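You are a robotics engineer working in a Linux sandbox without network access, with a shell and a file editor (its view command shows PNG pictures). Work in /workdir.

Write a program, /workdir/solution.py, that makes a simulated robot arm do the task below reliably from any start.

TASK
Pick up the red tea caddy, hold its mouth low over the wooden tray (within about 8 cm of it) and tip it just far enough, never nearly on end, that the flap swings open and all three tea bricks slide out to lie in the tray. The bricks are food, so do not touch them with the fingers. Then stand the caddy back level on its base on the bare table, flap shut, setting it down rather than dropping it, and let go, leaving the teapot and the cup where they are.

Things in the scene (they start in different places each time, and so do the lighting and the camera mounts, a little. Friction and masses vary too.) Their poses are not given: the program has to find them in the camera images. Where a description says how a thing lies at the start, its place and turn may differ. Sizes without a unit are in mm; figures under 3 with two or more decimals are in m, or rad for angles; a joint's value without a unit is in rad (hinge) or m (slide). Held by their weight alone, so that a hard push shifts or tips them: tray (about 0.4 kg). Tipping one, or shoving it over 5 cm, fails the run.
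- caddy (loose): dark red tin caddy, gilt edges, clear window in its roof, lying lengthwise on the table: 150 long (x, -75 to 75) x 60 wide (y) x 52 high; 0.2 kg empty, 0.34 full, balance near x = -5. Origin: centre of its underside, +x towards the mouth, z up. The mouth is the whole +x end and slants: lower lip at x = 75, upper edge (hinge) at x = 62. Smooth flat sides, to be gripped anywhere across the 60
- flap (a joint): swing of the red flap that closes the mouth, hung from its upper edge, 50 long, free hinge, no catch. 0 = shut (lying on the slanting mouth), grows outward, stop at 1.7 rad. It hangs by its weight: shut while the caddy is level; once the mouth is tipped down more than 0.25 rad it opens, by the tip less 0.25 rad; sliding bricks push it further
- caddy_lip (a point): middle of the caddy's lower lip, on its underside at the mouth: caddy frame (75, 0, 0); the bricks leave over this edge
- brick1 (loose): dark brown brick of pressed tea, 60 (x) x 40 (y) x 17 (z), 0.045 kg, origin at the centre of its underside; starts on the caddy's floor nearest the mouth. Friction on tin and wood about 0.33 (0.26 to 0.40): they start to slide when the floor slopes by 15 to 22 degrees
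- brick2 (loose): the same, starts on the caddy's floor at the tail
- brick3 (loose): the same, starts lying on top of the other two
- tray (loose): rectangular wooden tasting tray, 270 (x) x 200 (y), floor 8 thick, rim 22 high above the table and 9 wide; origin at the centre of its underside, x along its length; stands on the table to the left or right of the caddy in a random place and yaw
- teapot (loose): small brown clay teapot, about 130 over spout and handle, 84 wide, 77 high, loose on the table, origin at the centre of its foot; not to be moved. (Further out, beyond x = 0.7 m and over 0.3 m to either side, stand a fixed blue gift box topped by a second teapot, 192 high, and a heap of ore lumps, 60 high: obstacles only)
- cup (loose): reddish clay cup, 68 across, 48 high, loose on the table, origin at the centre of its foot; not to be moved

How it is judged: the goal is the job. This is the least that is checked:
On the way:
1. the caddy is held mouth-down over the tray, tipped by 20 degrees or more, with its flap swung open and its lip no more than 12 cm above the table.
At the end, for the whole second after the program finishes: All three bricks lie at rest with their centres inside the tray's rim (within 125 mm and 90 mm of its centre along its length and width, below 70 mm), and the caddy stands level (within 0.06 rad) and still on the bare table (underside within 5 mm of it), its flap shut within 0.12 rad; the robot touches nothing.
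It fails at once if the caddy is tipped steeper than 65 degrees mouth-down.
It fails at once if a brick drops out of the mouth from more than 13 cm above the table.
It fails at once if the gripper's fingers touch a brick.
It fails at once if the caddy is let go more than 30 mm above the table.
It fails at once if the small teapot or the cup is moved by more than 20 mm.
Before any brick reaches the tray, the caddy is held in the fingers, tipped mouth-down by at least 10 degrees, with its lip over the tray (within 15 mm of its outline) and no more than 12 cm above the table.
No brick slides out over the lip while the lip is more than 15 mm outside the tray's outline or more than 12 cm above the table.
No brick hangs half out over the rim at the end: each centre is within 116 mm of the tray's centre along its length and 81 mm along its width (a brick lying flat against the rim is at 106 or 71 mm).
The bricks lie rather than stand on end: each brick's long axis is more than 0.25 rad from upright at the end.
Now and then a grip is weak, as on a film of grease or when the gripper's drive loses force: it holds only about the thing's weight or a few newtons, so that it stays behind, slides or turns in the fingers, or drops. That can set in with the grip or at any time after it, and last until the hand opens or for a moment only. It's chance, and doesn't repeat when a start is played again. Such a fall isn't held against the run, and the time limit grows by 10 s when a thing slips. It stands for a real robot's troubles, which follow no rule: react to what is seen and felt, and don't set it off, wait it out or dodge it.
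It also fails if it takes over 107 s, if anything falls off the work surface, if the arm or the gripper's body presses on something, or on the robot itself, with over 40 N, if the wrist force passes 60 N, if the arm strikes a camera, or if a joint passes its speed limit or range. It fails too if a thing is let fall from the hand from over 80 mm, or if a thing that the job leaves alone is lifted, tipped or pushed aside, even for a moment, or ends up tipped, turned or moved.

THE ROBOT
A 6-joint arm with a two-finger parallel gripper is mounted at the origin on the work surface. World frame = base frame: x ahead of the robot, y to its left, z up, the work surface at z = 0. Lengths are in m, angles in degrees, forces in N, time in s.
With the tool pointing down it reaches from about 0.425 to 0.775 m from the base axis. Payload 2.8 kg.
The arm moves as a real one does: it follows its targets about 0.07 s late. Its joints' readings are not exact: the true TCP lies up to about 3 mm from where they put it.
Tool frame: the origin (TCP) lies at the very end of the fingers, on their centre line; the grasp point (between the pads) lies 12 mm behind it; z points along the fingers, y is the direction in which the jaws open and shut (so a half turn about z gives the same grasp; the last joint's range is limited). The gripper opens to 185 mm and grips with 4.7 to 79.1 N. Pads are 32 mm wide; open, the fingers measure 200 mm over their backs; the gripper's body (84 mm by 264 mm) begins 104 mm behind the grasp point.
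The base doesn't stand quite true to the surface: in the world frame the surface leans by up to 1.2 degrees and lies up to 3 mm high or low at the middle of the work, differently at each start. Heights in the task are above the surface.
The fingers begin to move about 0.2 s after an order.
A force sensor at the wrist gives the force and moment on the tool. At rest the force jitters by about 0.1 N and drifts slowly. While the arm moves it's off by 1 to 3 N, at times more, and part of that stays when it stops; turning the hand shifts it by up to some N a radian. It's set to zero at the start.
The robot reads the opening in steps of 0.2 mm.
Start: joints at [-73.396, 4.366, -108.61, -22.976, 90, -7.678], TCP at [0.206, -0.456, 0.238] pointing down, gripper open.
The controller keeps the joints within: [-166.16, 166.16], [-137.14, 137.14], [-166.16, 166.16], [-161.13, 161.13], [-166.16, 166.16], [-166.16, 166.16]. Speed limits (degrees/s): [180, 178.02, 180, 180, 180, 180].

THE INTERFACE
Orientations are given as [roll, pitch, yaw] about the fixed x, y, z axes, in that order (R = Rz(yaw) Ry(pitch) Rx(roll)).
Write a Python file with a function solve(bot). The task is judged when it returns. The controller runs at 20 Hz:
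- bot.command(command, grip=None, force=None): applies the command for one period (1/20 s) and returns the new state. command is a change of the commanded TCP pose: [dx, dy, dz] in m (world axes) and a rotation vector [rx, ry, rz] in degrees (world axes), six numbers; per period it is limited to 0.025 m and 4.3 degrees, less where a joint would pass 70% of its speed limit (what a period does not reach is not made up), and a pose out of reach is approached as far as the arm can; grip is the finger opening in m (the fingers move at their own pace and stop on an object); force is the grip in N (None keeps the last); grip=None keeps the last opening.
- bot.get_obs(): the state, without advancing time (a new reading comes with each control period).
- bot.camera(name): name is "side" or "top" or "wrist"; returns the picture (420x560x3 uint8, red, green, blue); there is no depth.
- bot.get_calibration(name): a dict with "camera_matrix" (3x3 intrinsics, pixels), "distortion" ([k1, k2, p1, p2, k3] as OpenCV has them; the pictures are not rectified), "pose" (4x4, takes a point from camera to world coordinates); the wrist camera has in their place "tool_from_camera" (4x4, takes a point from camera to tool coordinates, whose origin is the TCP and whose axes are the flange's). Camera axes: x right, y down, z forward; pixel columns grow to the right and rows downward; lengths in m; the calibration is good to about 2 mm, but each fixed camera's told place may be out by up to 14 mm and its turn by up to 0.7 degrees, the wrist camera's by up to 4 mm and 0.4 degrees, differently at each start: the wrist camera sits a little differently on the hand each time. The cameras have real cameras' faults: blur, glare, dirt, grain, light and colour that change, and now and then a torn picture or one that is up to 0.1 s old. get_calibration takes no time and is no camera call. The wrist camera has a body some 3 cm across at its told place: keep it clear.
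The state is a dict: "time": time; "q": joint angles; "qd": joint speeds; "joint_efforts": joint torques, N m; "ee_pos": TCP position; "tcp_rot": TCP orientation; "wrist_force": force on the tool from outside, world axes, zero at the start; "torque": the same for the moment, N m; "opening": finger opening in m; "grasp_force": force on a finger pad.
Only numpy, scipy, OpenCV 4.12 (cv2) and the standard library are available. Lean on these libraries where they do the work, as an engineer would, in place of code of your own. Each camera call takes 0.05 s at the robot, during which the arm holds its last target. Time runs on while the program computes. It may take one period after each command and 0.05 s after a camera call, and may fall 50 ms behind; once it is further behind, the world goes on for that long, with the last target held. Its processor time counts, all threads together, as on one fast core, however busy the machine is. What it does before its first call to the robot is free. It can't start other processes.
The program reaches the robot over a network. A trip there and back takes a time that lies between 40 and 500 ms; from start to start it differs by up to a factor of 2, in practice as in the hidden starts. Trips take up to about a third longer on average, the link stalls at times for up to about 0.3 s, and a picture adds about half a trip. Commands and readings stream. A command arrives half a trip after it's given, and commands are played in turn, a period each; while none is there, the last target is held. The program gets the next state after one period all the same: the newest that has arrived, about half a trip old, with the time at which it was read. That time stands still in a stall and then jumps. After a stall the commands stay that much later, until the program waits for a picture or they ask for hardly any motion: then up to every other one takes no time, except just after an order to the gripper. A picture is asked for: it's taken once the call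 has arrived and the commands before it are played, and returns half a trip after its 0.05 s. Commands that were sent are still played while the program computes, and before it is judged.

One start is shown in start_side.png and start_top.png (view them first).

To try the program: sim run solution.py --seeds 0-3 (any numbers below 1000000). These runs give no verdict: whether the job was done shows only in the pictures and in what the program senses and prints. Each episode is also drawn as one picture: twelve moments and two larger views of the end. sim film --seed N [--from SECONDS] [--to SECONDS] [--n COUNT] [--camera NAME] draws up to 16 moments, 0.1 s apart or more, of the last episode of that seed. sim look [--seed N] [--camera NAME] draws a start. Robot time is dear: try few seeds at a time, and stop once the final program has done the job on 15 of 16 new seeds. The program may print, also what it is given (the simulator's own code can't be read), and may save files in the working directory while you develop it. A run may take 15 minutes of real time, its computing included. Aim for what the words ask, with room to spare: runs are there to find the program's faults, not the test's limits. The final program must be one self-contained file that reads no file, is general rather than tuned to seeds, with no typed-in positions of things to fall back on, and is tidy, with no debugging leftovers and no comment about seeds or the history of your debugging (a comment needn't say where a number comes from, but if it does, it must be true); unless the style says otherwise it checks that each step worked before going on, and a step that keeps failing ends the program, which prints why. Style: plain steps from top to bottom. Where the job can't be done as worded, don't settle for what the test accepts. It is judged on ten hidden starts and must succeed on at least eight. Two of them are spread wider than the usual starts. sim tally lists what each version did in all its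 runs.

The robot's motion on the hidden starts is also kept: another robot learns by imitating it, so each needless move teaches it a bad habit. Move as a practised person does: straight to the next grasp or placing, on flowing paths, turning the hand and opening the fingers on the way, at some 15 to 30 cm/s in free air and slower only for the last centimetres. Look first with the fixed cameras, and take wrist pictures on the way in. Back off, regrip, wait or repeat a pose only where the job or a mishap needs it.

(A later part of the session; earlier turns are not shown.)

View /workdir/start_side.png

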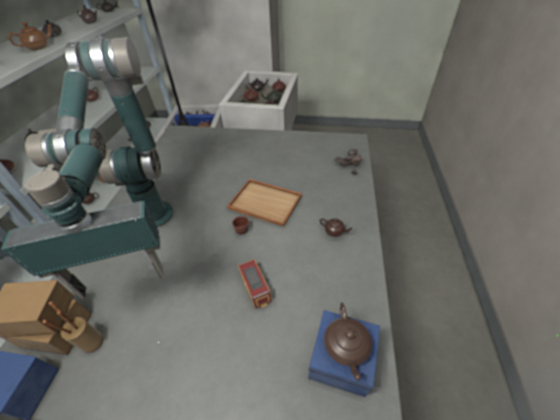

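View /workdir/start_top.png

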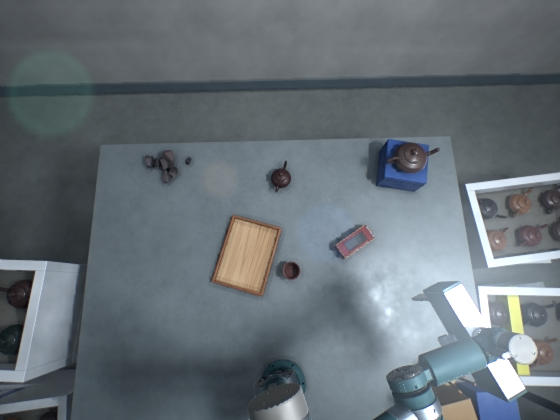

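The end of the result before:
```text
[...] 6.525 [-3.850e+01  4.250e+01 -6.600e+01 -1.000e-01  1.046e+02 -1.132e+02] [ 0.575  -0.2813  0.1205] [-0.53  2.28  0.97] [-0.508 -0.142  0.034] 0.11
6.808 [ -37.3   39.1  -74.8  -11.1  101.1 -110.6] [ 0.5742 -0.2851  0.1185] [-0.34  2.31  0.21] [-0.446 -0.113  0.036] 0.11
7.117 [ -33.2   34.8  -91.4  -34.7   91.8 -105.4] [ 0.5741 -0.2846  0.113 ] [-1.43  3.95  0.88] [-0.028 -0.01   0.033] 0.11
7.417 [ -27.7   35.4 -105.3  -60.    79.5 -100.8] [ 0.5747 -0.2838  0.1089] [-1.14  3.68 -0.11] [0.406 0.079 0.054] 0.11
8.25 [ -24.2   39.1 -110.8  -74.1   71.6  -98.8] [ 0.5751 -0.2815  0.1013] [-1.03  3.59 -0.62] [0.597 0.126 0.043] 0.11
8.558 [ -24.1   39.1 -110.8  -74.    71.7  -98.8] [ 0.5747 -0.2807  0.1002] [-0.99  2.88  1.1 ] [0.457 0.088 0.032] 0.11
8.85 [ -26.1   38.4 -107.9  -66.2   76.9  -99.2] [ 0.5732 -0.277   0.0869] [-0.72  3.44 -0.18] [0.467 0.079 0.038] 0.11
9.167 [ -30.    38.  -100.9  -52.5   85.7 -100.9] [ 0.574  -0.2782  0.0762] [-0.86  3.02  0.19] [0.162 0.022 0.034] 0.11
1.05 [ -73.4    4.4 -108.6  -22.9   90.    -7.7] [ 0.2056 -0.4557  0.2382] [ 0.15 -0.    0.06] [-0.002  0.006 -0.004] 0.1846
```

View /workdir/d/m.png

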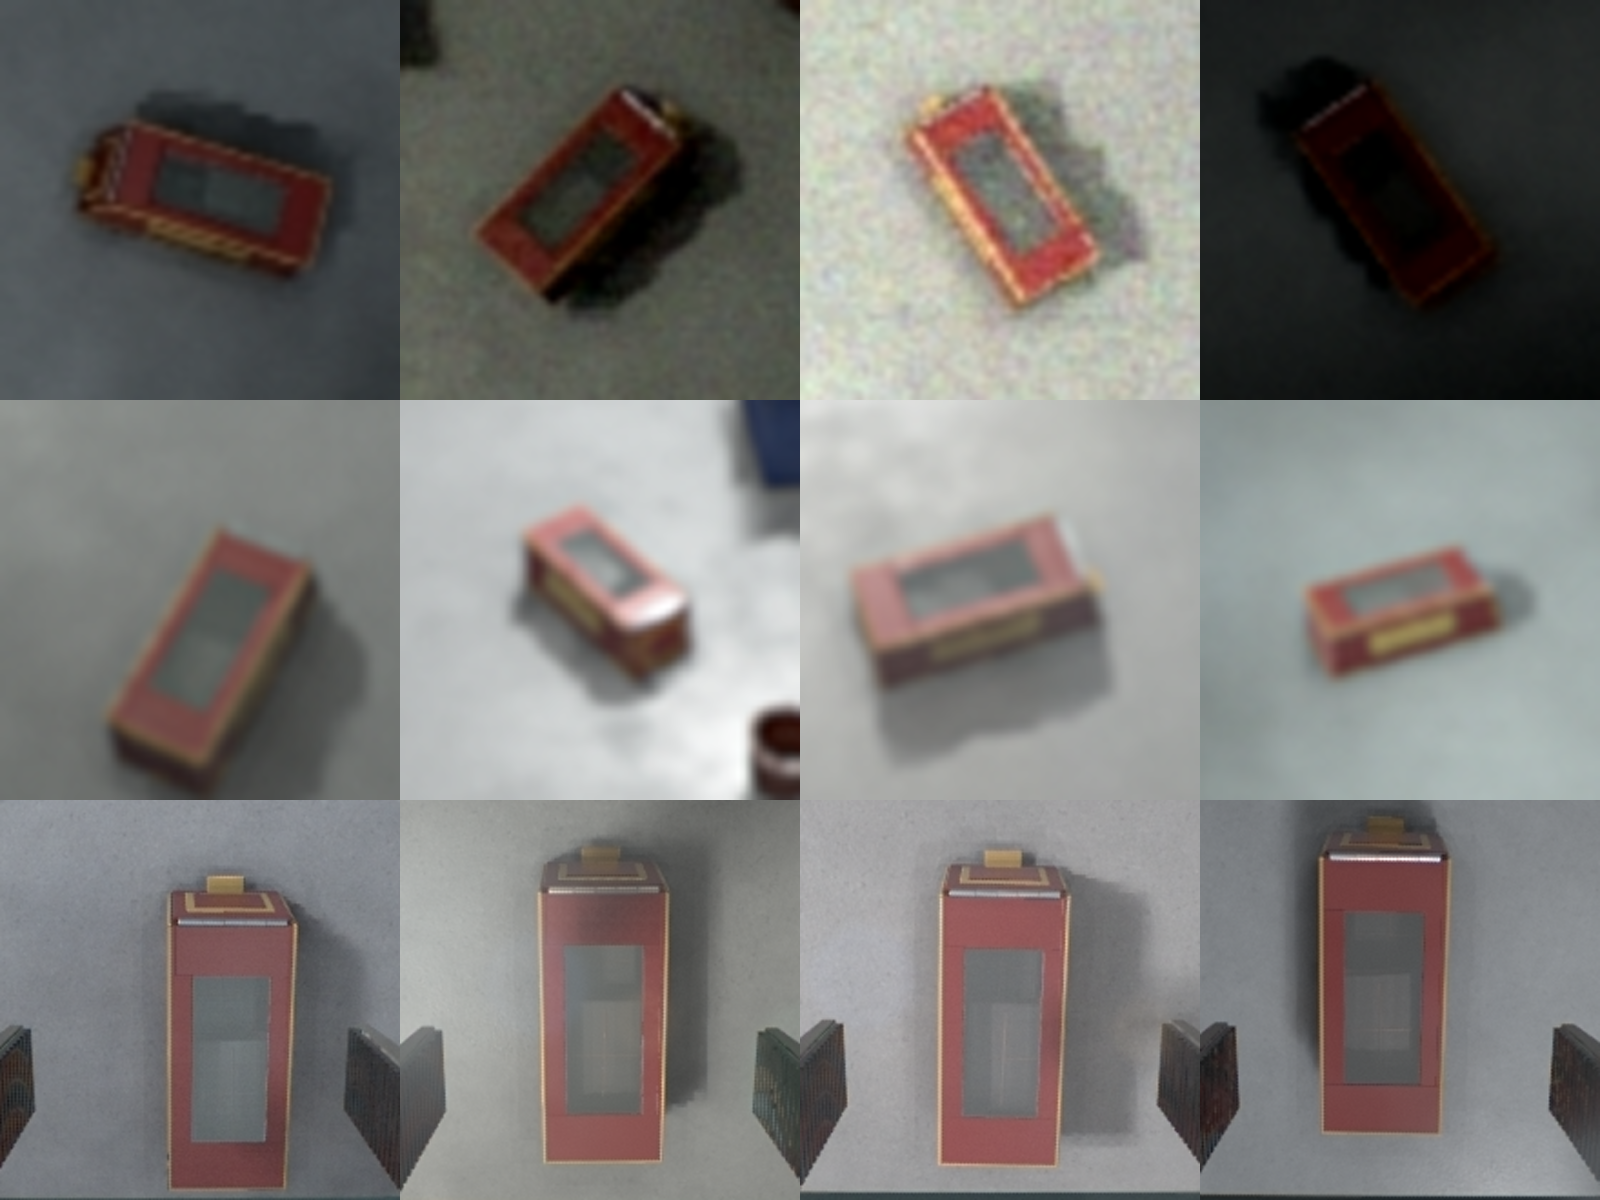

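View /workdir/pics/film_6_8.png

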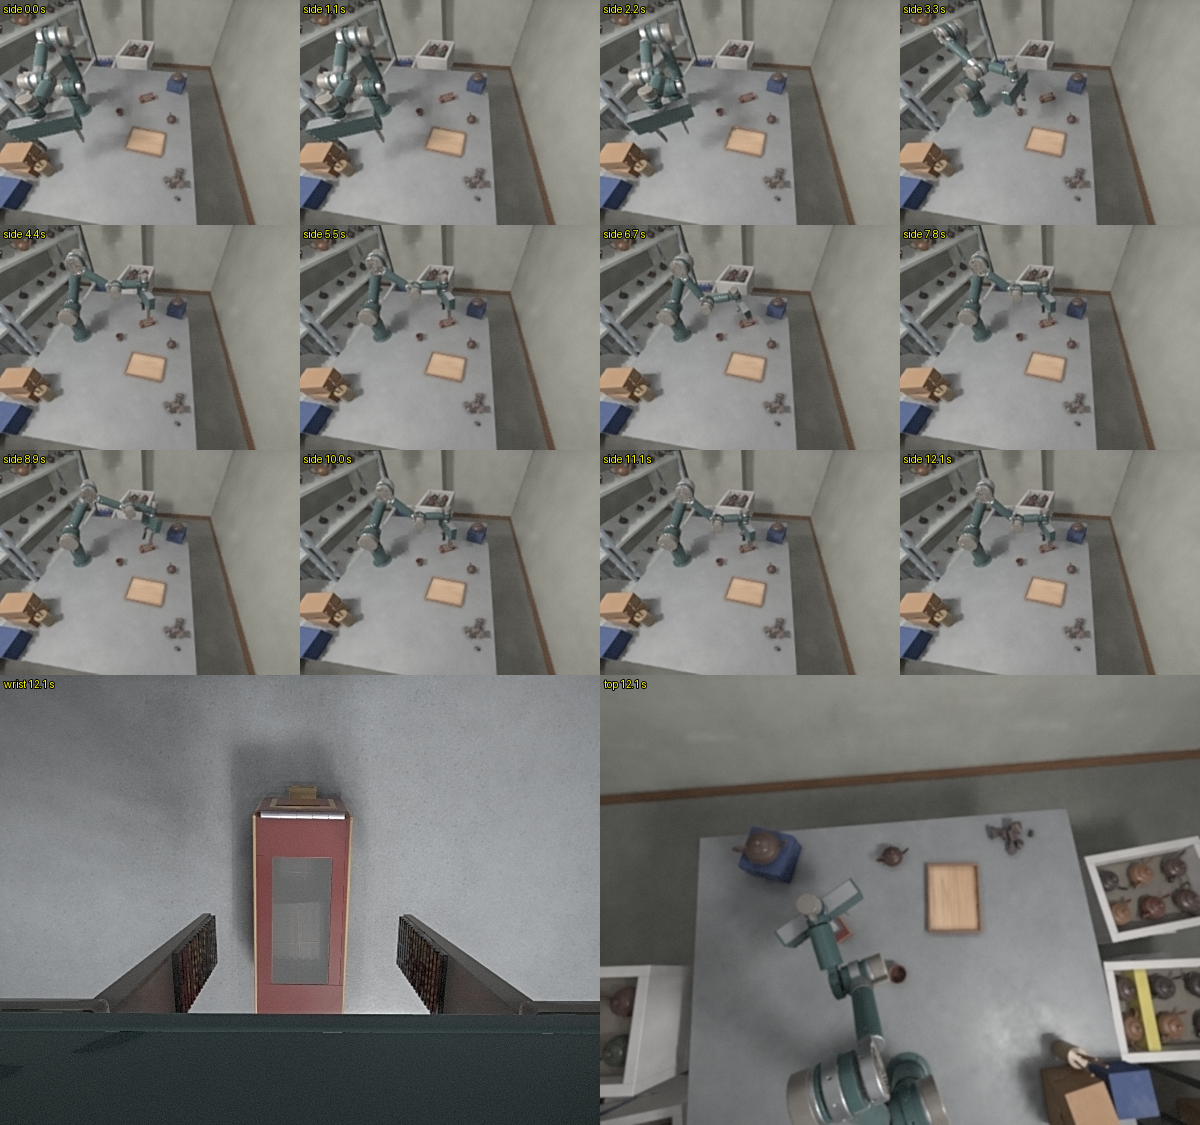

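```bash
cd /workdir; mkdir -p L; for s in $(seq 0 59); do for c in top side; do f=$(sim look --seed $s --camera $c | sed 's/picture: //'); cp $f L/${c}_$s.png; done; done
cat > meas.py <<'E'
import cv2,numpy as np,pickle,glob
from scipy.spatial.transform import Rotation as R
out=[]
for f in sorted(glob.glob('d/p2*')):
    l,s=pickle.load(open(f,'rb')); n,im,c,o=s[2]
    for k in (0,1): print(s[k][2]['pose'][:3,3].round(3),R.from_matrix(s[k][2]['pose'][:3,:3]).as_euler('xyz',degrees=True).round(1))
    T=np.eye(4);T[:3,:3]=R.from_euler('xyz',o['tcp_rot'],degrees=True).as_matrix();T[:3,3]=o['ee_pos']
    X,Y=np.meshgrid(np.arange(-.11,.11,.00025),np.arange(-.05,.05,.00025))
    P=np.c_[X.ravel(),Y.ravel(),np.full(X.size,o['ee_pos'][2]-.052)]
    C=np.linalg.inv(c['tool_from_camera'])
    u=cv2.projectPoints(P,cv2.Rodrigues(C[:3,:3])[0],C[:3,3],c['camera_matrix'],c['distortion'])[0].reshape(*X.shape,2).astype('f4')
    out.append(cv2.remap(im,u,None,cv2.INTER_CUBIC))
cv2.imwrite('d/m.png',np.vstack([np.hstack(out[:2]),np.hstack(out[2:])])[...,::-1])
im=[cv2.resize(cv2.imread('L/top_%d.png'%i)[120:330,110:450],None,fx=.8,fy=.8,interpolation=cv2.INTER_AREA) for i in range(12,60)]
cv2.imwrite('d/m2.png',np.vstack([np.hstack(im[i:i+6]) for i in range(0,48,6)]))
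im=[cv2.resize(cv2.imread('L/side_%d.png'%i)[100:400,110:430],None,fx=.7,fy=.7,interpolation=cv2.INTER_AREA) for i in range(12,60)]
cv2.imwrite('d/m3.png',np.vstack([np.hstack(im[i:i+8]) for i in range(0,48,8)]))
E
python3 meas.py
```

View /workdir/d/m.png

View /workdir/d/m2.png

View /workdir/d/m3.png

```text
[ 0.35  -0.005  1.196] [-167.5    0.8  -92.2]
[ 0.722 -0.775  0.902] [-137.8    2.3    5.7]
[ 0.344 -0.009  1.204] [-166.4    0.8  -95.5]
[ 0.702 -0.78   0.916] [-138.4   -1.2    6.6]
[0.366 0.004 1.202] [-167.1   -0.2  -92.7]
[ 0.731 -0.764  0.911] [-1.379e+02  1.000e-01  8.800e+00]
[ 0.375 -0.002  1.195] [-168.    -0.5  -95.5]
[ 0.726 -0.791  0.933] [-137.8    0.7    7.7]
```

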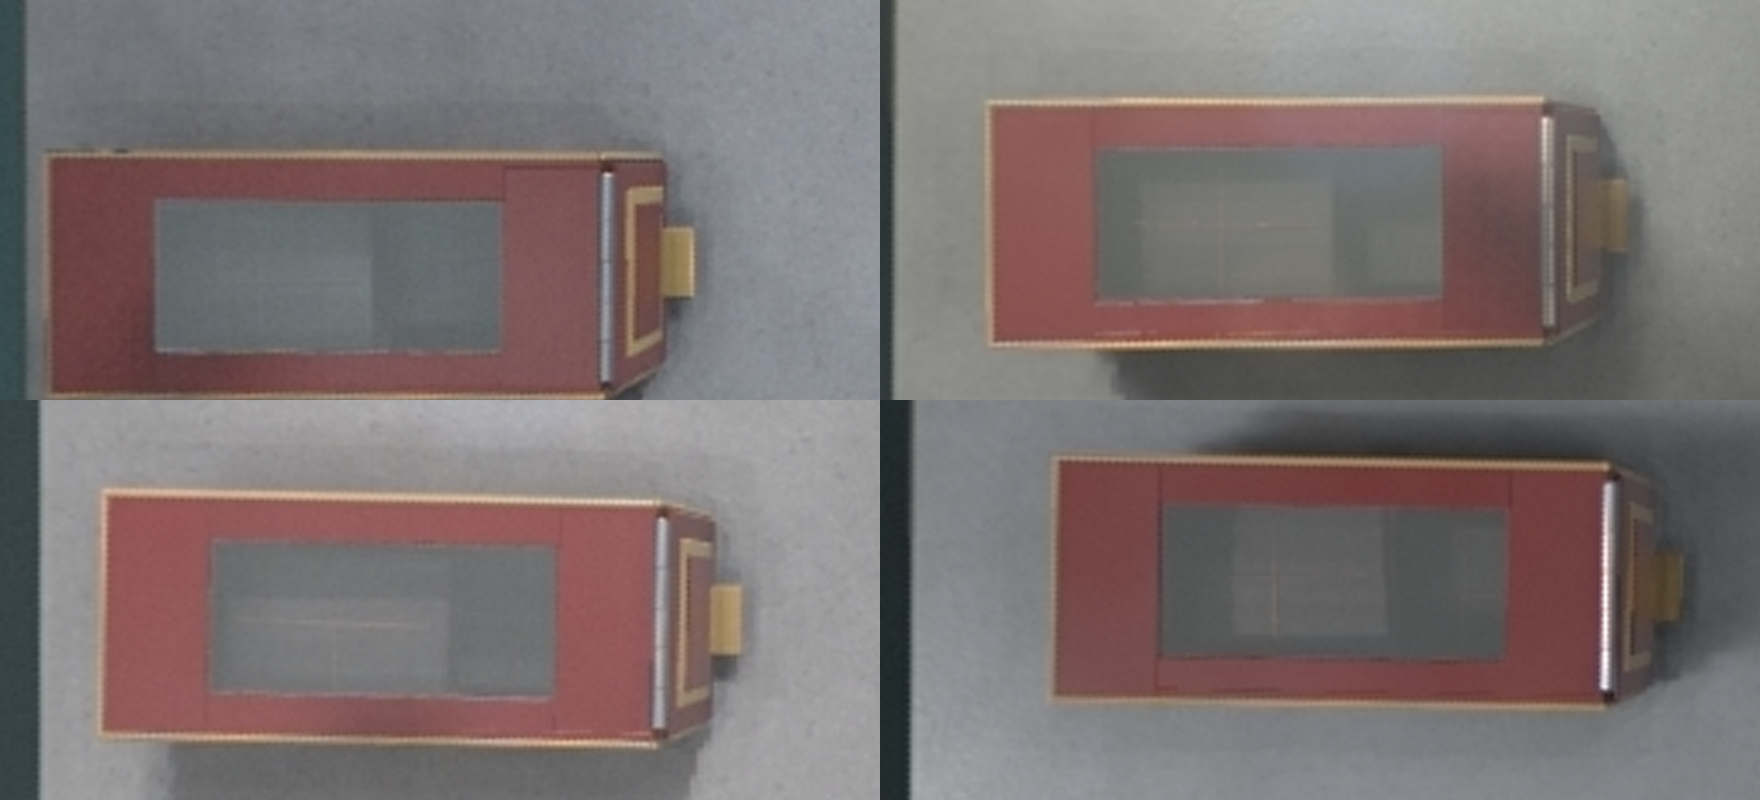

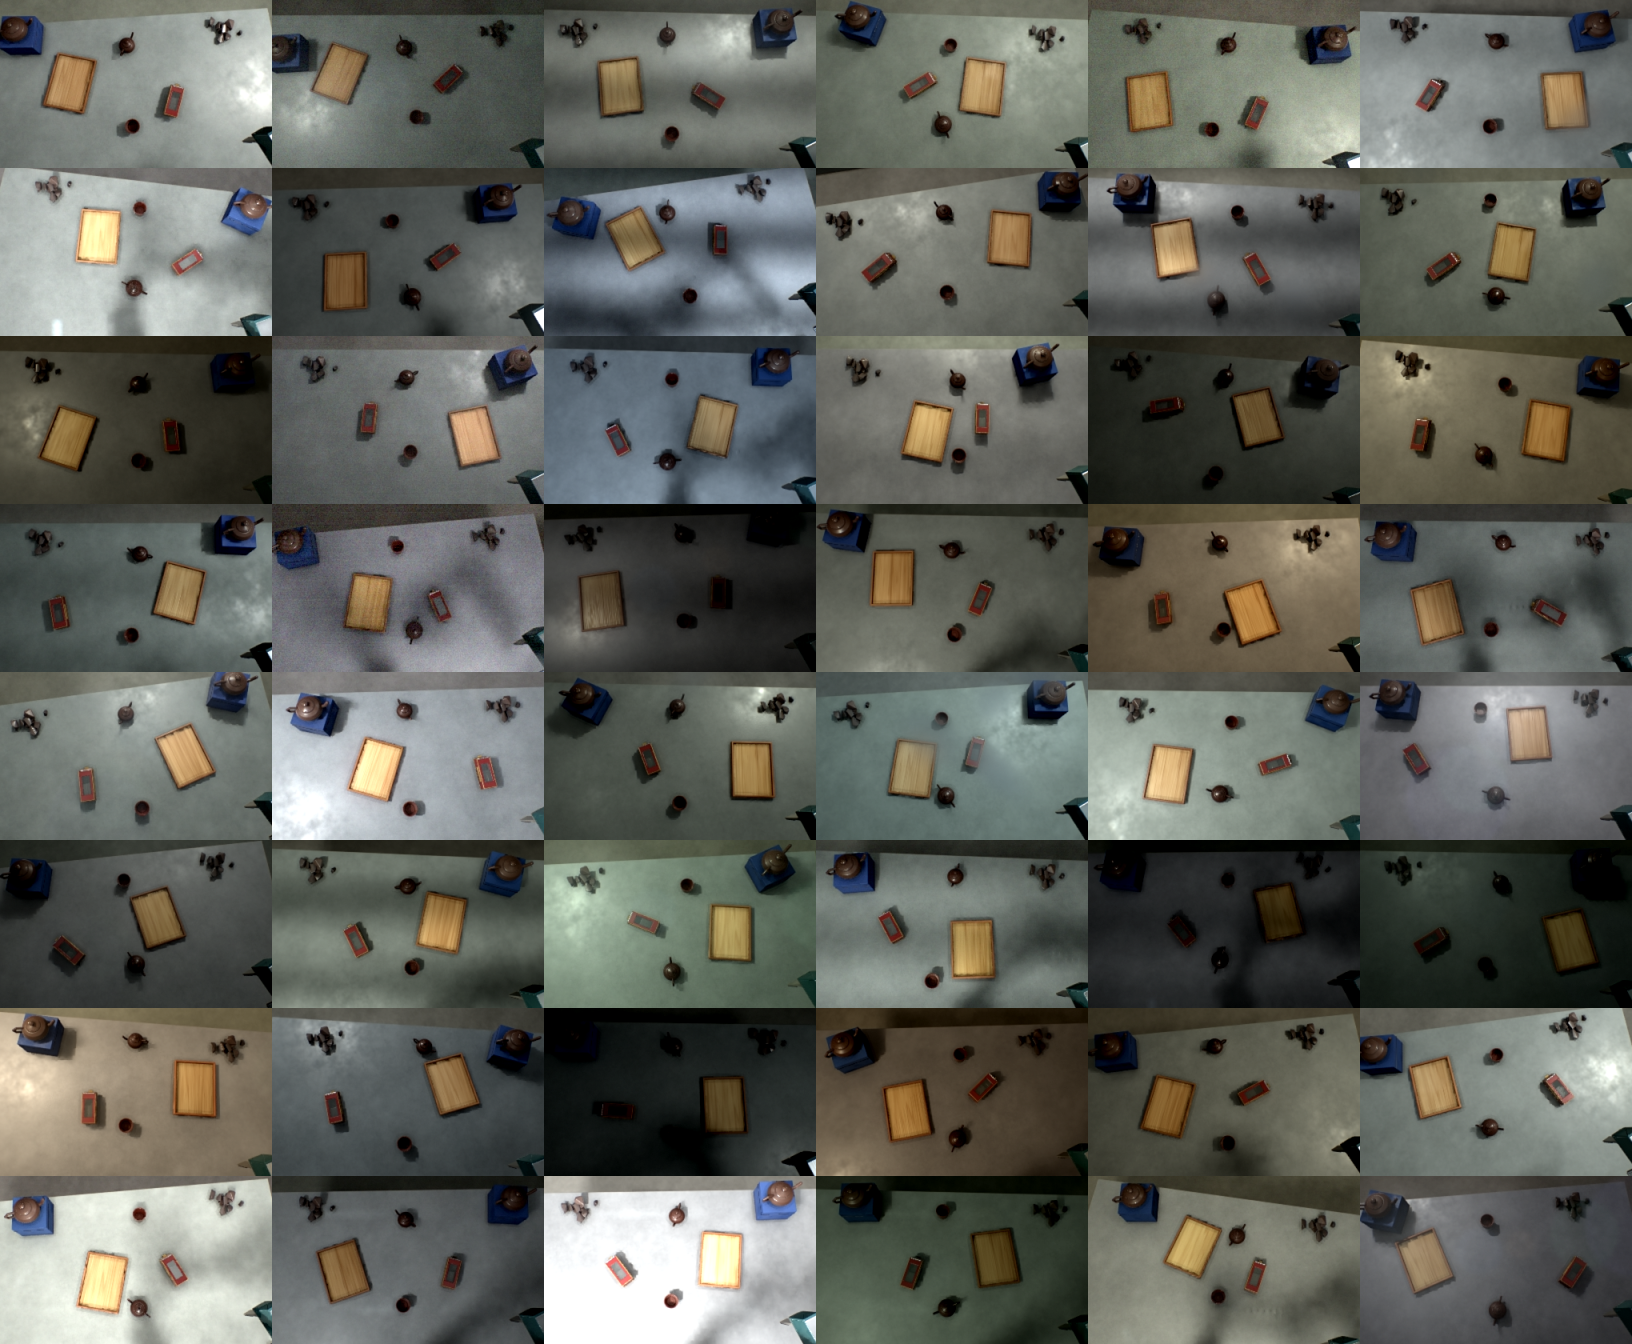

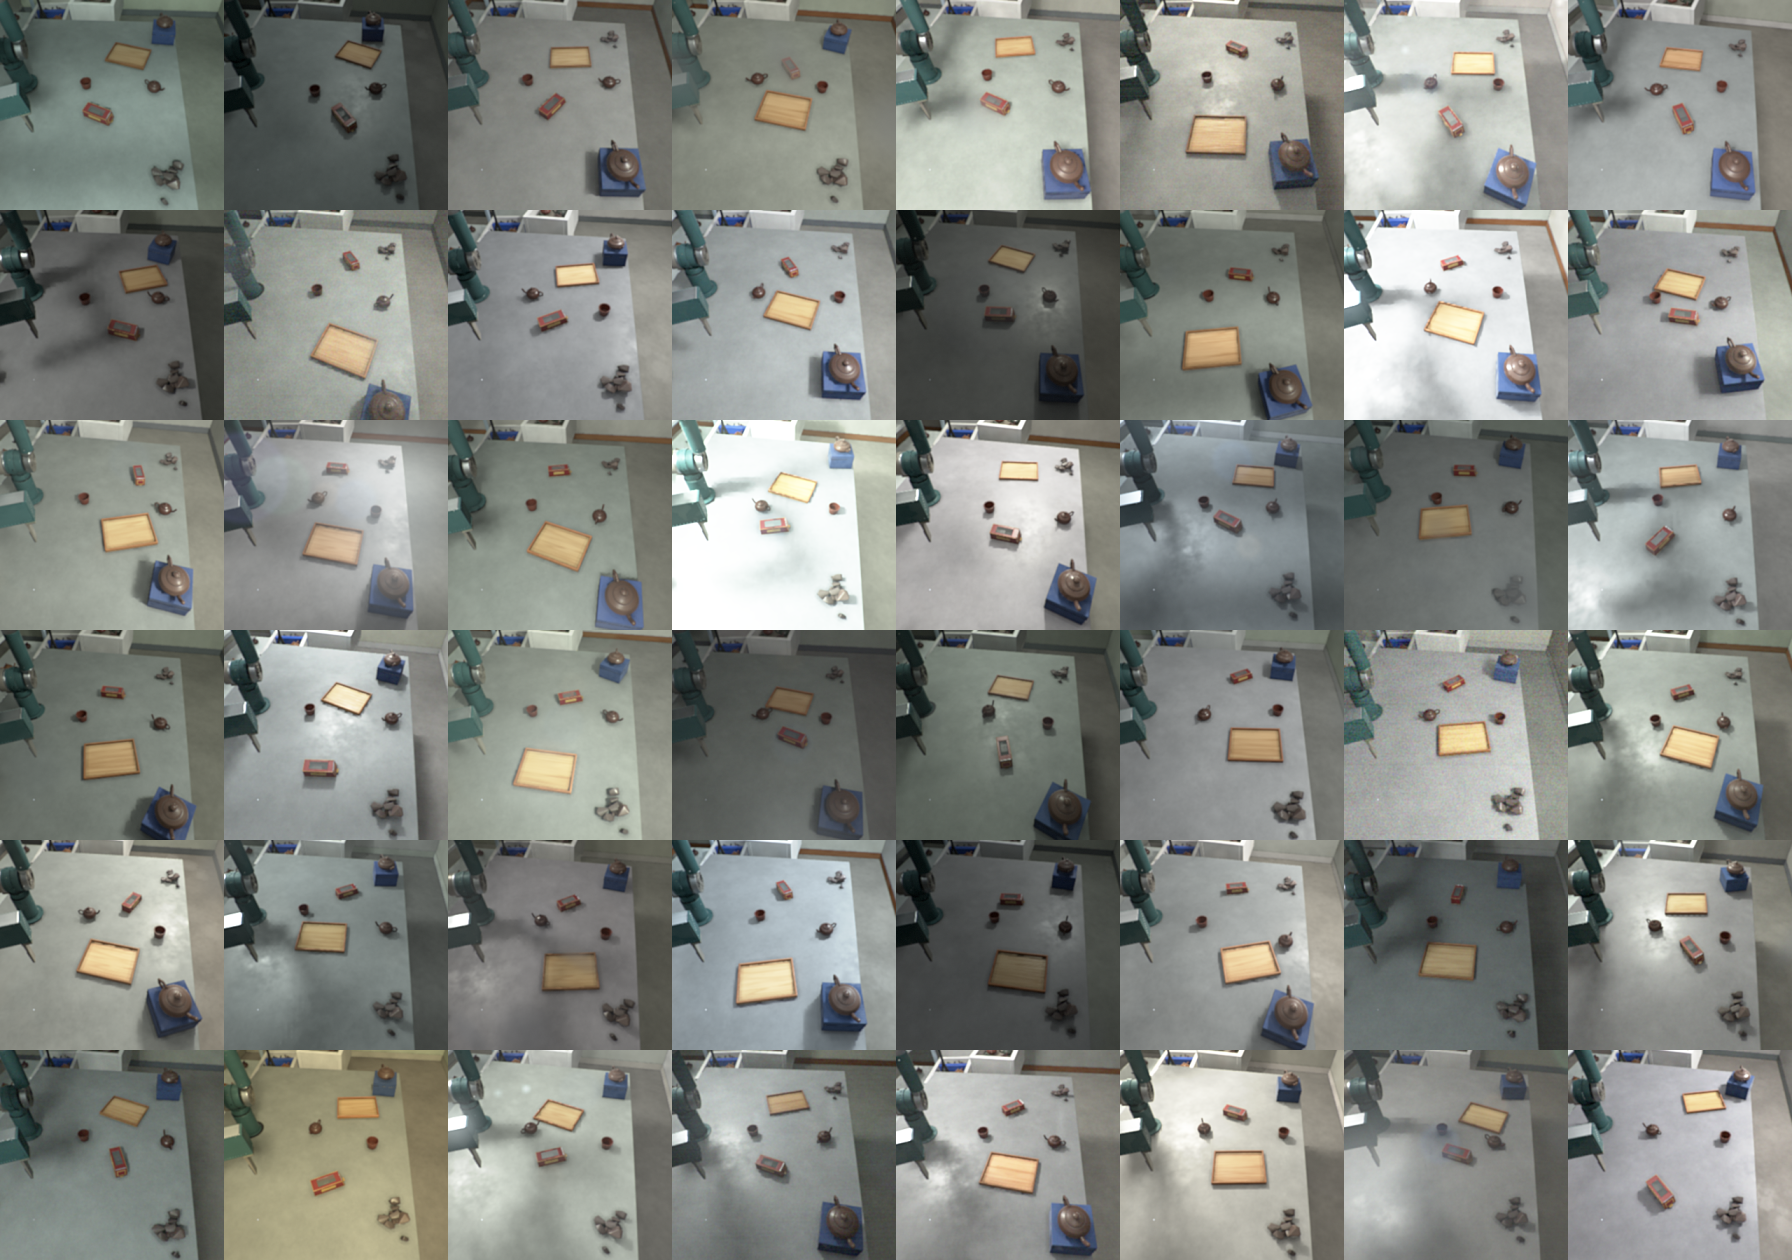

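```bash
cd /workdir; cat > vis.py <<'E'
"""Pour the tea bricks from the caddy into the tray and stand the caddy back on the table."""
from collections import namedtuple
from itertools import product

import cv2
import numpy as np
from numpy.linalg import inv, norm
from scipy.optimize import least_squares
from scipy.signal import convolve
from scipy.spatial.transform import Rotation, Slerp


class Failure(Exception):
    """A step cannot be done."""


class Slipped(Exception):
    """The caddy has left the fingers or moved in them."""


# ---------------------------------------------------------------- poses (4x4; m, degrees)

def pose(x=0.0, y=0.0, z=0.0, roll=0.0, pitch=0.0, yaw=0.0):
    T = np.eye(4)
    T[:3, :3] = Rotation.from_euler("xyz", [roll, pitch, yaw], degrees=True).as_matrix()
    T[:3, 3] = x, y, z
    return T


def apply(T, points):
    return np.asarray(points) @ T[:3, :3].T + T[:3, 3]


def heading(T):
    return np.degrees(np.arctan2(T[1, 0], T[0, 0]))


def distance(A, B):
    return norm(A[:3, 3] - B[:3, 3])


def angle(A, B):
    return np.degrees(Rotation.from_matrix(A[:3, :3].T @ B[:3, :3]).magnitude())


# ---------------------------------------------------------------- what the things look like

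RED, DARK_RED, GILT, GREY = (150, 70, 70), (100, 50, 50), (190, 150, 90), (125, 125, 125)
WOOD, DARK_WOOD = (210, 165, 115), (160, 110, 70)

# faces: (outward normal, corners, colour) in painting order; half: half length and width;
# top: height of the face seen from above; hole: half size of the grey patch in that face.
Model = namedtuple("Model", "faces half top hole")


def level_face(x0, x1, half_width, z, colour):
    corners = [(x0, -half_width, z), (x1, -half_width, z), (x1, half_width, z), (x0, half_width, z)]
    return (0, 0, 1), corners, colour


def in_metres(faces):
    normals, corners, colours = zip(*faces)
    return np.array(normals, float), np.array(corners) / 1000, colours


def caddy_model():
    faces = [level_face(74, 85, 9, 7, GILT),
             ((-1, 0, 0), [(-75, -30, 0), (-75, 30, 0), (-75, 30, 52), (-75, -30, 52)], DARK_RED),
             ((4, 0, 1), [(77, -29, 0), (77, 29, 0), (64, 29, 52), (64, -29, 52)], (120, 75, 60))]
    for y in (-30, 30):
        faces += [((0, y, 0), [(-75, y, 0), (76, y, 0), (63, y, 52), (-75, y, 52)], DARK_RED),
                  ((0, y, 0), [(-46, y, 15), (34, y, 15), (34, y, 37), (-46, y, 37)], (130, 105, 60))]
    faces += [level_face(-75.3, 63, 30.3, 52, GILT), level_face(-74, 63, 28.5, 52, RED),
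              level_face(-48, 38, 19, 52, GREY), level_face(62, 66, 26, 52, (190, 190, 190))]
    return Model(in_metres(faces), (0.070, 0.030), 0.052, (0.043, 0.019))


def tray_model():
    faces = [level_face(-135, 135, 100, z, DARK_WOOD) for z in (2, 12, 22)]
    faces.append(level_face(-124, 124, 89, 15, WOOD))
    return Model(in_metres(faces), (0.135, 0.100), 0.015, (0, 0))


CADDY, TRAY = caddy_model(), tray_model()


# ---------------------------------------------------------------- seeing

def chroma(rgb):
    """Redness and yellowness, which change little with shade."""
    r, g, b = cv2.split(rgb)
    total = r + g + b + 40
    return cv2.merge([(r - g) / total, (g - b) / total])


def grid(x0, x1, y0, y1, z, step):
    """Points on a level plane, x along the columns and y along the rows."""
    x, y = np.meshgrid(np.arange(x0, x1, step), np.arange(y0, y1, step))
    return np.dstack([x, y, np.full_like(x, z)])


class View:
    """A picture, balanced so that the table is mid-grey, and the pose it was taken from."""

    def __init__(self, picture, calibration, tool):
        self.matrix, self.distortion = calibration["camera_matrix"], calibration["distortion"]
        self.fixed = "pose" in calibration
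        self.pose = calibration["pose"] if self.fixed else tool @ calibration["tool_from_camera"]
        self.tool = tool
        self.rgb = cv2.undistort(picture, self.matrix, self.distortion).astype(np.float32)
        if self.fixed:
            table = self.sample(self.rgb, grid(0.35, 0.85, -0.4, 0.4, 0, 0.005))
        else:
            table = self.rgb = self.rgb[:310]       # the gripper's body fills the rest
        table = cv2.resize(table, (32, 32), interpolation=cv2.INTER_AREA)
        greyish = norm(chroma(table), axis=2)
        table = table[greyish <= np.percentile(greyish, 100 if self.fixed else 40)]
        self.rgb *= GREY[0] / (np.median(table, axis=0) + 1)

    def project(self, points):
        p = apply(inv(self.pose), points) @ self.matrix.T
        return p[..., :2] / np.maximum(p[..., 2:], 0.01)

    def sample(self, image, points):
        return cv2.remap(image, self.project(points).astype(np.float32), None, cv2.INTER_LINEAR)


def search(view, model):
    """Rough poses of a thing lying on the table, best first, by template matching."""
    step = model.half[1] / 8
    points = grid(0.2, 1.0, -0.65, 0.65, model.top, step)
    plan = view.sample(chroma(cv2.GaussianBlur(view.rgb, (0, 0), 0.7)), points)
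    plan = plan @ np.float32([1, -0.7] if model is CADDY else [0.3, 1])
    plan = np.sqrt(np.maximum(plan, 0) + 0.02) - np.float32(np.sqrt(0.02))
    size = int(norm(model.half) / step) + 5
    offsets = grid(-size, size + 1, -size, size + 1, 0, 1) * step
    yaws, scores = np.arange(-90, 90, 10), []
    for yaw in yaws:
        p = np.abs(apply(pose(yaw=-yaw), offsets)[..., :2])
        hole, inside = (p < model.hole).all(2), (p < model.half).all(2)
        body, around = inside & ~hole, (p < np.add(model.half, 4 * step)).all(2) & ~inside
        grey = around + 3.0 * hole
        scores.append(cv2.filter2D(plan, -1, body / body.sum() - grey / grey.sum()))
    best, best_yaw, poses = np.max(scores, axis=0), yaws[np.argmax(scores, axis=0)], []
    highest = best.max()
    while len(poses) < 3 and best.max() >= 0.6 * highest:
        col, row = cv2.minMaxLoc(best)[3]
        poses.append(pose(*points[row, col, :2], yaw=best_yaw[row, col]))
        cv2.circle(best, (col, row), size, -1, -1)
    return poses


class Matcher:
    """Compares the part of a view around a guess with drawings of the model."""
    FINE = 4                                        # drawn this many times finer than compared

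    def __init__(self, view, model, guess, size=80, margin=0.15):
        self.view, self.model = view, model
        corners = view.project(apply(guess, model.faces[1])).reshape(-1, 2)
        pad = margin * np.ptp(corners, axis=0).max()
        limit = np.array(view.rgb.shape[1::-1])
        self.low = np.clip(corners.min(0) - pad, 0, limit - 16).astype(int)
        high = np.clip(corners.max(0) + pad, self.low + 16, limit).astype(int)
        extent = high - self.low
        self.size = np.ceil(extent * min(1, size / np.sqrt(extent.prod()))).astype(int)
        self.scale = self.size / extent
        self.seen = self.features(view.rgb[self.low[1]:high[1], self.low[0]:high[0]])
        self.pixel = distance(view.pose, guess) / view.matrix[0, 0] / self.scale[0]

    def features(self, rgb):
        small = cv2.resize(rgb, tuple(self.size), interpolation=cv2.INTER_AREA).astype(np.float32)
        f = chroma(cv2.GaussianBlur(small, (0, 0), 0.9)).reshape(-1, 2)
        if self.model is CADDY and not self.view.fixed:
            f = np.maximum(f[:, 0] - np.abs(f[:, 1]), 0)    # red alone: wood may lie behind it
        f = (f - f.mean(0)).ravel()
        return f / (norm(f) + 1e-6)

    def residual(self, T):
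        normals, corners, colours = self.model.faces
        eye = apply(inv(T), self.view.pose[:3, 3])
        facing = ((eye - corners[:, 0]) * normals).sum(1) > 0
        pixels = (self.view.project(apply(T, corners)) - self.low + 0.5) * self.scale * self.FINE - 0.5
        drawing = np.full((*self.size[::-1] * self.FINE, 3), GREY[0], np.uint8)
        for i in np.flatnonzero(facing):
            cv2.fillConvexPoly(drawing, np.int32(np.round(pixels[i] * 16)), colours[i], shift=4)
        return (self.features(drawing) - self.seen).astype(float)

    def score(self, T):
        """Correlation between drawing and picture."""
        return 1 + self.residual(T) @ self.seen

    def fit(self, guess, free=("x", "y", "yaw")):
        """The score and the pose that match best, varying the free coordinates of the guess."""
        turn = np.degrees(self.pixel / self.model.half[0])
        unit = np.array([dict(x=self.pixel, y=self.pixel, z=3 * self.pixel,
                              roll=3 * turn, pitch=3 * turn, yaw=turn)[name] for name in free])

        def moved(v):
            return guess @ pose(**dict(zip(free, v * unit)))

        def jacobian(v):
            return np.array([self.residual(moved(v + d)) - self.residual(moved(v - d))
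                             for d in 0.5 * np.eye(len(v))]).T

        v = least_squares(lambda v: self.residual(moved(v)), np.zeros(len(free)), jacobian,
                          ftol=2e-3, xtol=5e-3, max_nfev=14).x
        return self.score(moved(v)), moved(v)


def best_of(fits):
    return max(fits, key=lambda fit: fit[0])


def reverse(caddy):
    """The caddy turned end for end under the same roof."""
    return caddy @ pose(x=-0.010, yaw=180)
E
cat > t1.py <<'E'
from vis import *
import pickle,glob,time
cv2.setNumThreads(1)
l,s=pickle.load(open(sorted(glob.glob('d/p2*'))[2],'rb'))
cal={'top':s[0][2],'side':s[1][2]}
tiles=[]
for k in range(60):
    line='%2d '%k
    for n in cal:
        t=time.process_time()
        im=cv2.imread(f'L/{n}_{k}.png')[...,::-1].copy(); v=View(im,cal[n],None)
        g=search(v,TRAY); st,T=best_of(Matcher(v,TRAY,x,50).fit(x) for x in g)
        gc=search(v,CADDY); sc,C=best_of(Matcher(v,CADDY,x).fit(x) for x in gc)
        m=Matcher(v,CADDY,C); sc,C=m.fit(C); s2,C2=m.fit(reverse(C))
        line+=' | tray %d %.2f %.3f %6.3f %4.0f cad %d %.2f d%6.3f %.3f %6.3f %4.0f t%.2f'%(len(g),st,*T[:2,3],heading(T),len(gc),sc,sc-s2,*C[:2,3],heading(C),time.process_time()-t)
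    print(line)
for f in sorted(glob.glob('d/p2*')):
    l,s=pickle.load(open(f,'rb'))
    for n,im,c,o in s:
        t=time.process_time()
        v=View(im,c,pose(*o['ee_pos'],*o['tcp_rot']))
        if v.fixed: g=search(v,CADDY)[0]; fr=('x','y','yaw')
        else: g=C0; fr=('x','y','z','yaw')
        sc,C=Matcher(v,CADDY,g,40,.3).fit(g); m=Matcher(v,CADDY,C); sc,C=m.fit(C,fr); s2,_=m.fit(reverse(C),fr)
        if n=='top': C0=C
        print(n,'%.3f %.3f'%(sc,s2),C[:3,3].round(4),heading(C).round(1),round(time.process_time()-t,2))
E
OMP_NUM_THREADS=1 OPENBLAS_NUM_THREADS=1 python3 t1.py
```

```text
 0  | tray 1 0.95 0.520 -0.117    7 cad 2 0.92 d 0.013 0.641  0.201  -74 t0.14 | tray 1 0.96 0.505 -0.113   10 cad 1 0.94 d 0.047 0.607  0.199  -71 t0.12
 1  | tray 1 0.94 0.600  0.283   -4 cad 1 0.97 d 0.058 0.600 -0.301   70 t0.11 | tray 1 0.97 0.574  0.280    0 cad 1 0.95 d 0.054 0.606 -0.302   74 t0.12
 2  | tray 1 0.95 0.575 -0.213  -15 cad 1 0.93 d 0.036 0.648  0.235  -45 t0.13 | tray 1 0.98 0.550 -0.193  -16 cad 2 0.92 d 0.062 0.620  0.261  -47 t0.13
 3  | tray 1 0.81 0.685  0.287  -20 cad 1 0.96 d 0.049 0.605 -0.188    8 t0.12 | tray 1 0.92 0.616  0.321  -12 cad 1 0.97 d 0.046 0.611 -0.161   17 t0.12
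 4  | tray 1 0.93 0.517 -0.134  -21 cad 1 0.96 d 0.028 0.647  0.199  -80 t0.11 | tray 1 0.95 0.547 -0.119  -14 cad 1 0.90 d 0.015 0.636  0.215  -74 t0.11
 5  | tray 1 0.85 0.616  0.275  -16 cad 1 0.97 d 0.040 0.517 -0.296  -18 t0.11 | tray 2 0.50 0.605  0.251  -14 cad 1 0.93 d 0.060 0.510 -0.304  -18 t0.12
 6  | tray 1 0.88 0.667 -0.152  -11 cad 1 0.96 d 0.050 0.511  0.340    7 t0.11 | tray 1 0.91 0.683 -0.151   -8 cad 1 0.94 d 0.038 0.504  0.313   10 t0.10
 7  | tray 1 0.95 0.655  0.262    4 cad 1 0.96 d 0.047 0.593 -0.166  -57 t0.11 | tray 1 0.92 0.599  0.287   17 cad 1 0.93 d 0.052 0.622 -0.134  -46 t0.11
 8  | tray 1 0.94 0.640 -0.219   -3 cad 1 0.94 d 0.051 0.557  0.240   34 t0.11 | tray 1 0.97 0.619 -0.234   -4 cad 1 0.94 d 0.041 0.555  0.208   33 t0.11
 9  | tray 1 0.79 0.547  0.291   16 cad 1 0.95 d 0.041 0.634 -0.180   28 t0.10 | tray 1 0.95 0.519  0.295   17 cad 1 0.95 d 0.049 0.613 -0.178   29 t0.11
10  | tray 1 0.99 0.617 -0.286    9 cad 1 0.96 d 0.029 0.587  0.225  -51 t0.12 | tray 1 0.94 0.595 -0.287   13 cad 1 0.88 d 0.009 0.531  0.217  -50 t0.11
11  | tray 1 0.87 0.593 -0.254  -20 cad 1 0.96 d 0.026 0.553  0.230  -48 t0.12 | tray 1 0.96 0.626 -0.239  -14 cad 1 0.94 d 0.012 0.541  0.222  -43 t0.12
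12  | tray 2 0.95 0.625  0.314  -14 cad 1 0.97 d 0.059 0.511 -0.189  -19 t0.13 | tray 1 0.92 0.587  0.287  -10 cad 1 0.95 d 0.041 0.500 -0.210  -15 t0.12
13  | tray 1 0.92 0.679  0.326  -22 cad 1 0.96 d 0.052 0.619 -0.211  -49 t0.11 | tray 1 0.83 0.624  0.310  -18 cad 3 0.88 d 0.055 0.614 -0.214  -46 t0.14
14  | tray 1 0.99 0.608  0.284    5 cad 1 0.97 d 0.034 0.536 -0.145   56 t0.11 | tray 1 0.96 0.546  0.265   11 cad 1 0.96 d 0.049 0.523 -0.154   62 t0.11
15  | tray 1 0.97 0.584 -0.162  -11 cad 1 0.97 d 0.032 0.603  0.143  -61 t0.11 | tray 1 0.92 0.565 -0.158   -4 cad 3 0.90 d 0.007 0.546  0.140  -55 t0.15
16  | tray 1 0.98 0.536  0.357    6 cad 1 0.95 d 0.049 0.455 -0.160  -28 t0.11 | tray 1 0.97 0.501  0.372   15 cad 1 0.94 d 0.049 0.490 -0.146  -19 t0.11
17  | tray 1 0.97 0.510 -0.339   -0 cad 2 0.97 d 0.034 0.562  0.309  -32 t0.13 | tray 1 0.97 0.524 -0.311    8 cad 1 0.92 d 0.033 0.501  0.324  -27 t0.10
18  | tray 1 0.91 0.694  0.172   -7 cad 1 0.98 d 0.047 0.540 -0.259  -60 t0.11 | tray 1 0.88 0.601  0.212    8 cad 1 0.97 d 0.056 0.555 -0.246  -47 t0.11
19  | tray 1 0.99 0.477  0.297    0 cad 1 0.97 d 0.059 0.570 -0.194  -58 t0.11 | tray 1 0.95 0.498  0.240    1 cad 1 0.94 d 0.033 0.590 -0.221  -57 t0.10
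20  | tray 1 0.88 0.687  0.211   26 cad 1 0.96 d 0.057 0.655 -0.211   -5 t0.11 | tray 1 0.84 0.689  0.177   22 cad 1 0.95 d 0.049 0.635 -0.226   -7 t0.11
21  | tray 1 0.98 0.661 -0.304   -9 cad 1 0.96 d 0.061 0.542  0.343  -52 t0.10 | tray 1 0.96 0.639 -0.317  -12 cad 1 0.90 d 0.026 0.573  0.315  -57 t0.10
22  | tray 1 0.94 0.638  0.233    7 cad 1 0.97 d 0.022 0.512 -0.162   25 t0.11 | tray 1 0.90 0.598  0.197   16 cad 1 0.95 d 0.049 0.529 -0.182   33 t0.11
23  | tray 1 0.98 0.600 -0.091  -13 cad 1 0.95 d 0.039 0.543  0.244  -57 t0.11 | tray 1 0.93 0.596 -0.084   -9 cad 1 0.93 d 0.041 0.521  0.240  -54 t0.10
24  | tray 1 0.95 0.531  0.320  -20 cad 1 0.91 d 0.042 0.518 -0.176    2 t0.10 | tray 1 0.97 0.488  0.352  -15 cad 1 0.92 d 0.060 0.515 -0.144    6 t0.10
25  | tray 1 0.98 0.512 -0.329    8 cad 1 0.96 d 0.057 0.622  0.177   -7 t0.11 | tray 1 0.97 0.501 -0.332   15 cad 1 0.94 d 0.032 0.554  0.174   -0 t0.10
26  | tray 1 0.99 0.567 -0.171  -17 cad 1 0.97 d 0.044 0.519  0.293   26 t0.11 | tray 1 0.90 0.561 -0.175   -9 cad 1 0.94 d 0.045 0.449  0.275   35 t0.11
27  | tray 1 0.90 0.552  0.112  -15 cad 1 0.95 d 0.061 0.602 -0.158   -6 t0.10 | tray 1 0.85 0.513  0.102   -7 cad 1 0.95 d 0.059 0.582 -0.151   -0 t0.11
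28  | tray 1 0.96 0.609 -0.176   11 cad 1 0.89 d 0.054 0.685  0.271  -83 t0.11 | tray 1 0.96 0.648 -0.160   19 cad 1 0.93 d 0.051 0.656  0.281  -75 t0.10
29  | tray 1 0.93 0.540 -0.258  -13 cad 1 0.87 d 0.034 0.546  0.352  -10 t0.11 | tray 1 0.94 0.569 -0.239   -2 cad 1 0.84 d 0.044 0.477  0.330    1 t0.10
30  | tray 1 0.97 0.572 -0.225  -18 cad 1 0.97 d 0.055 0.501  0.362   11 t0.11 | tray 1 0.98 0.581 -0.249  -13 cad 1 0.93 d 0.044 0.465  0.301   17 t0.11
31  | tray 1 0.98 0.541  0.185  -10 cad 1 0.96 d 0.032 0.507 -0.156   19 t0.11 | tray 1 0.83 0.556  0.169  -13 cad 1 0.91 d 0.045 0.511 -0.158   18 t0.10
32  | tray 1 0.95 0.561  0.375    6 cad 1 0.95 d 0.067 0.571 -0.195   -6 t0.10 | tray 1 0.87 0.541  0.334    6 cad 2 0.89 d 0.066 0.559 -0.201   -6 t0.12
33  | tray 2 0.96 0.671  0.282   -2 cad 1 0.97 d 0.045 0.541 -0.144  -27 t0.13 | tray 1 0.92 0.625  0.291    2 cad 1 0.93 d 0.023 0.533 -0.123  -22 t0.11
34  | tray 1 0.90 0.479 -0.138   15 cad 1 0.89 d 0.031 0.517  0.286    7 t0.11 | tray 1 0.92 0.492 -0.117   15 cad 1 0.94 d 0.036 0.531  0.309    7 t0.12
35  | tray 1 0.98 0.502  0.279   13 cad 1 0.97 d 0.040 0.471 -0.257   57 t0.11 | tray 1 0.96 0.473  0.267   17 cad 1 0.95 d 0.048 0.482 -0.247   61 t0.12
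36  | tray 1 0.99 0.594 -0.254   21 cad 1 0.97 d 0.049 0.473  0.228    5 t0.11 | tray 1 0.97 0.576 -0.270   16 cad 1 0.92 d 0.023 0.501  0.185    1 t0.11
37  | tray 1 0.86 0.549  0.147  -19 cad 1 0.97 d 0.035 0.504 -0.378    8 t0.11 | tray 1 0.90 0.567  0.162  -19 cad 1 0.96 d 0.058 0.525 -0.343    7 t0.11
38  | tray 1 0.97 0.517 -0.359   -4 cad 1 0.96 d 0.054 0.596  0.140   18 t0.11 | tray 1 0.97 0.534 -0.338    1 cad 2 0.94 d 0.053 0.568  0.148   23 t0.13
39  | tray 1 0.90 0.551  0.183   -9 cad 3 0.92 d 0.097 0.616 -0.126  -19 t0.12 | tray 1 0.91 0.541  0.136   -7 cad 1 0.92 d 0.026 0.608 -0.152  -15 t0.12
40  | tray 1 0.98 0.529  0.262  -10 cad 1 0.97 d 0.049 0.548 -0.258  -75 t0.11 | tray 1 0.92 0.503  0.258   -5 cad 1 0.90 d 0.062 0.560 -0.245  -70 t0.12
41  | tray 1 0.97 0.714 -0.182    1 cad 1 0.95 d 0.048 0.607  0.380   31 t0.11 | tray 1 0.98 0.687 -0.171    7 cad 1 0.93 d 0.039 0.527  0.358   39 t0.12
42  | tray 1 0.95 0.631 -0.118   15 cad 1 0.96 d 0.055 0.489  0.318   48 t0.11 | tray 1 0.86 0.598 -0.145   15 cad 3 0.90 d 0.042 0.465  0.273   50 t0.16
43  | tray 1 0.90 0.607 -0.179  -15 cad 1 0.96 d 0.042 0.533  0.243   26 t0.11 | tray 1 0.90 0.625 -0.190   -8 cad 1 0.93 d 0.037 0.510  0.190   33 t0.11
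44  | tray 1 0.99 0.551 -0.256   -6 cad 1 0.97 d 0.073 0.616  0.170   66 t0.11 | tray 1 0.98 0.562 -0.230   -5 cad 1 0.97 d 0.052 0.620  0.208   67 t0.10
45  | tray 1 0.98 0.476 -0.104   -1 cad 1 0.97 d 0.047 0.602  0.288   27 t0.11 | tray 1 0.97 0.469 -0.086    5 cad 1 0.96 d 0.041 0.545  0.305   36 t0.11
46  | tray 1 0.96 0.653 -0.289    9 cad 1 0.95 d 0.043 0.575  0.197   36 t0.11 | tray 1 0.93 0.638 -0.275   10 cad 1 0.94 d 0.045 0.551  0.189   39 t0.11
47  | tray 1 0.93 0.507 -0.367   10 cad 1 0.85 d 0.046 0.534  0.304  -60 t0.11 | tray 1 0.98 0.515 -0.345   16 cad 1 0.94 d 0.044 0.472  0.307  -56 t0.10
48  | tray 1 0.95 0.608 -0.304   -6 cad 1 0.93 d 0.054 0.535  0.216   -2 t0.10 | tray 1 0.97 0.642 -0.273    1 cad 2 0.93 d 0.041 0.512  0.216    6 t0.13
49  | tray 1 0.94 0.636 -0.229   13 cad 2 0.96 d 0.059 0.542  0.347   11 t0.11 | tray 1 0.96 0.661 -0.217   20 cad 1 0.95 d 0.044 0.500  0.333   18 t0.10
50  | tray 1 0.90 0.529 -0.223   -2 cad 1 0.93 d 0.052 0.521  0.293   83 t0.10 | tray 1 0.99 0.541 -0.231    4 cad 2 0.83 d-0.101 0.489  0.257  -91 t0.11
51  | tray 1 0.92 0.524  0.209    8 cad 1 0.89 d 0.041 0.616 -0.167  -49 t0.11 | tray 1 0.91 0.533  0.200    9 cad 1 0.92 d 0.053 0.627 -0.165  -48 t0.12
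52  | tray 1 0.96 0.546  0.265  -16 cad 1 0.94 d 0.030 0.592 -0.158  -64 t0.11 | tray 1 0.98 0.566  0.233  -18 cad 1 0.96 d 0.055 0.598 -0.179  -66 t0.11
53  | tray 1 0.98 0.644  0.293   13 cad 1 0.95 d 0.040 0.601 -0.315   33 t0.11 | tray 1 0.92 0.620  0.272   11 cad 1 0.96 d 0.047 0.553 -0.311   31 t0.11
54  | tray 1 0.87 0.503  0.154  -12 cad 1 0.98 d 0.039 0.545 -0.190   28 t0.12 | tray 1 0.96 0.488  0.180  -16 cad 1 0.97 d 0.048 0.516 -0.162   25 t0.11
55  | tray 1 0.99 0.566  0.309   16 cad 1 0.95 d 0.041 0.529 -0.218  -19 t0.11 | tray 1 0.93 0.489  0.311   22 cad 1 0.89 d 0.049 0.508 -0.219  -12 t0.12
56  | tray 2 0.69 0.597 -0.212   -8 cad 1 0.96 d 0.047 0.563  0.286   36 t0.12 | tray 1 0.96 0.589 -0.230   -3 cad 1 0.92 d 0.048 0.520  0.235   42 t0.11
57  | tray 1 0.97 0.605 -0.225    5 cad 1 0.92 d 0.030 0.547  0.184  -20 t0.12 | tray 1 0.96 0.607 -0.199   10 cad 1 0.94 d 0.023 0.516  0.184  -17 t0.11
58  | tray 1 0.90 0.682  0.141  -26 cad 1 0.97 d 0.044 0.514 -0.158  -22 t0.11 | tray 1 0.93 0.676  0.187  -14 cad 1 0.82 d 0.033 0.566 -0.134  -12 t0.12
59  | tray 1 0.97 0.620  0.345   22 cad 1 0.95 d 0.056 0.526 -0.382  -38 t0.11 | tray 1 0.90 0.626  0.337   19 cad 1 0.95 d 0.056 0.512 -0.362  -41 t0.12
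top 0.966 0.913 [ 0.5773 -0.2837  0.    ] 70.6 0.09
side 0.948 0.891 [ 0.5897 -0.3111  0.    ] 70.5 0.09
wrist 0.985 0.963 [ 0.5852 -0.3077  0.004 ] 70.1 0.03
wrist 0.996 0.991 [ 0.5845 -0.3097  0.0041] 69.9 0.04
wrist 0.939 0.904 [ 0.5854 -0.3073  0.0011] 70.2 0.04
wrist 0.976 0.934 [ 0.585  -0.3086  0.0038] 70.0 0.04
top 0.930 0.894 [0.6551 0.2273 0.    ] -47.1 0.08
side 0.909 0.857 [0.6511 0.2368 0.    ] -49.6 0.09
wrist 0.968 0.962 [0.6387 0.2226 0.0026] -47.6 0.03
wrist 0.958 0.948 [0.6371 0.2238 0.0038] -47.7 0.04
wrist 0.963 0.905 [0.6374 0.2215 0.0027] -47.7 0.04
wrist 0.929 0.921 [0.637  0.2241 0.0026] -48.1 0.05
top 0.953 0.914 [ 0.634  -0.1793  0.    ] 28.7 0.09
side 0.950 0.902 [ 0.6127 -0.1778  0.    ] 28.9 0.08
wrist 0.991 0.981 [ 0.6223 -0.1882  0.0027] 27.6 0.04
wrist 0.994 0.992 [ 0.6212 -0.1888  0.0026] 27.7 0.03
wrist 0.953 0.895 [ 0.6231 -0.1873  0.0029] 27.9 0.03
wrist 0.985 0.971 [ 0.6219 -0.1879  0.0046] 27.8 0.03
top 0.935 0.886 [0.5552 0.2186 0.    ] 31.3 0.08
side 0.959 0.917 [0.5535 0.2084 0.    ] 31.0 0.08
wrist 0.985 0.982 [0.5541 0.2228 0.    ] 30.4 0.03
wrist 0.993 0.989 [ 5.534e-01  2.216e-01 -3.000e-04] 30.4 0.04
wrist 0.904 0.857 [0.5552 0.2248 0.0013] 30.2 0.03
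wrist 0.982 0.978 [0.5535 0.2221 0.0013] 30.3 0.03
```

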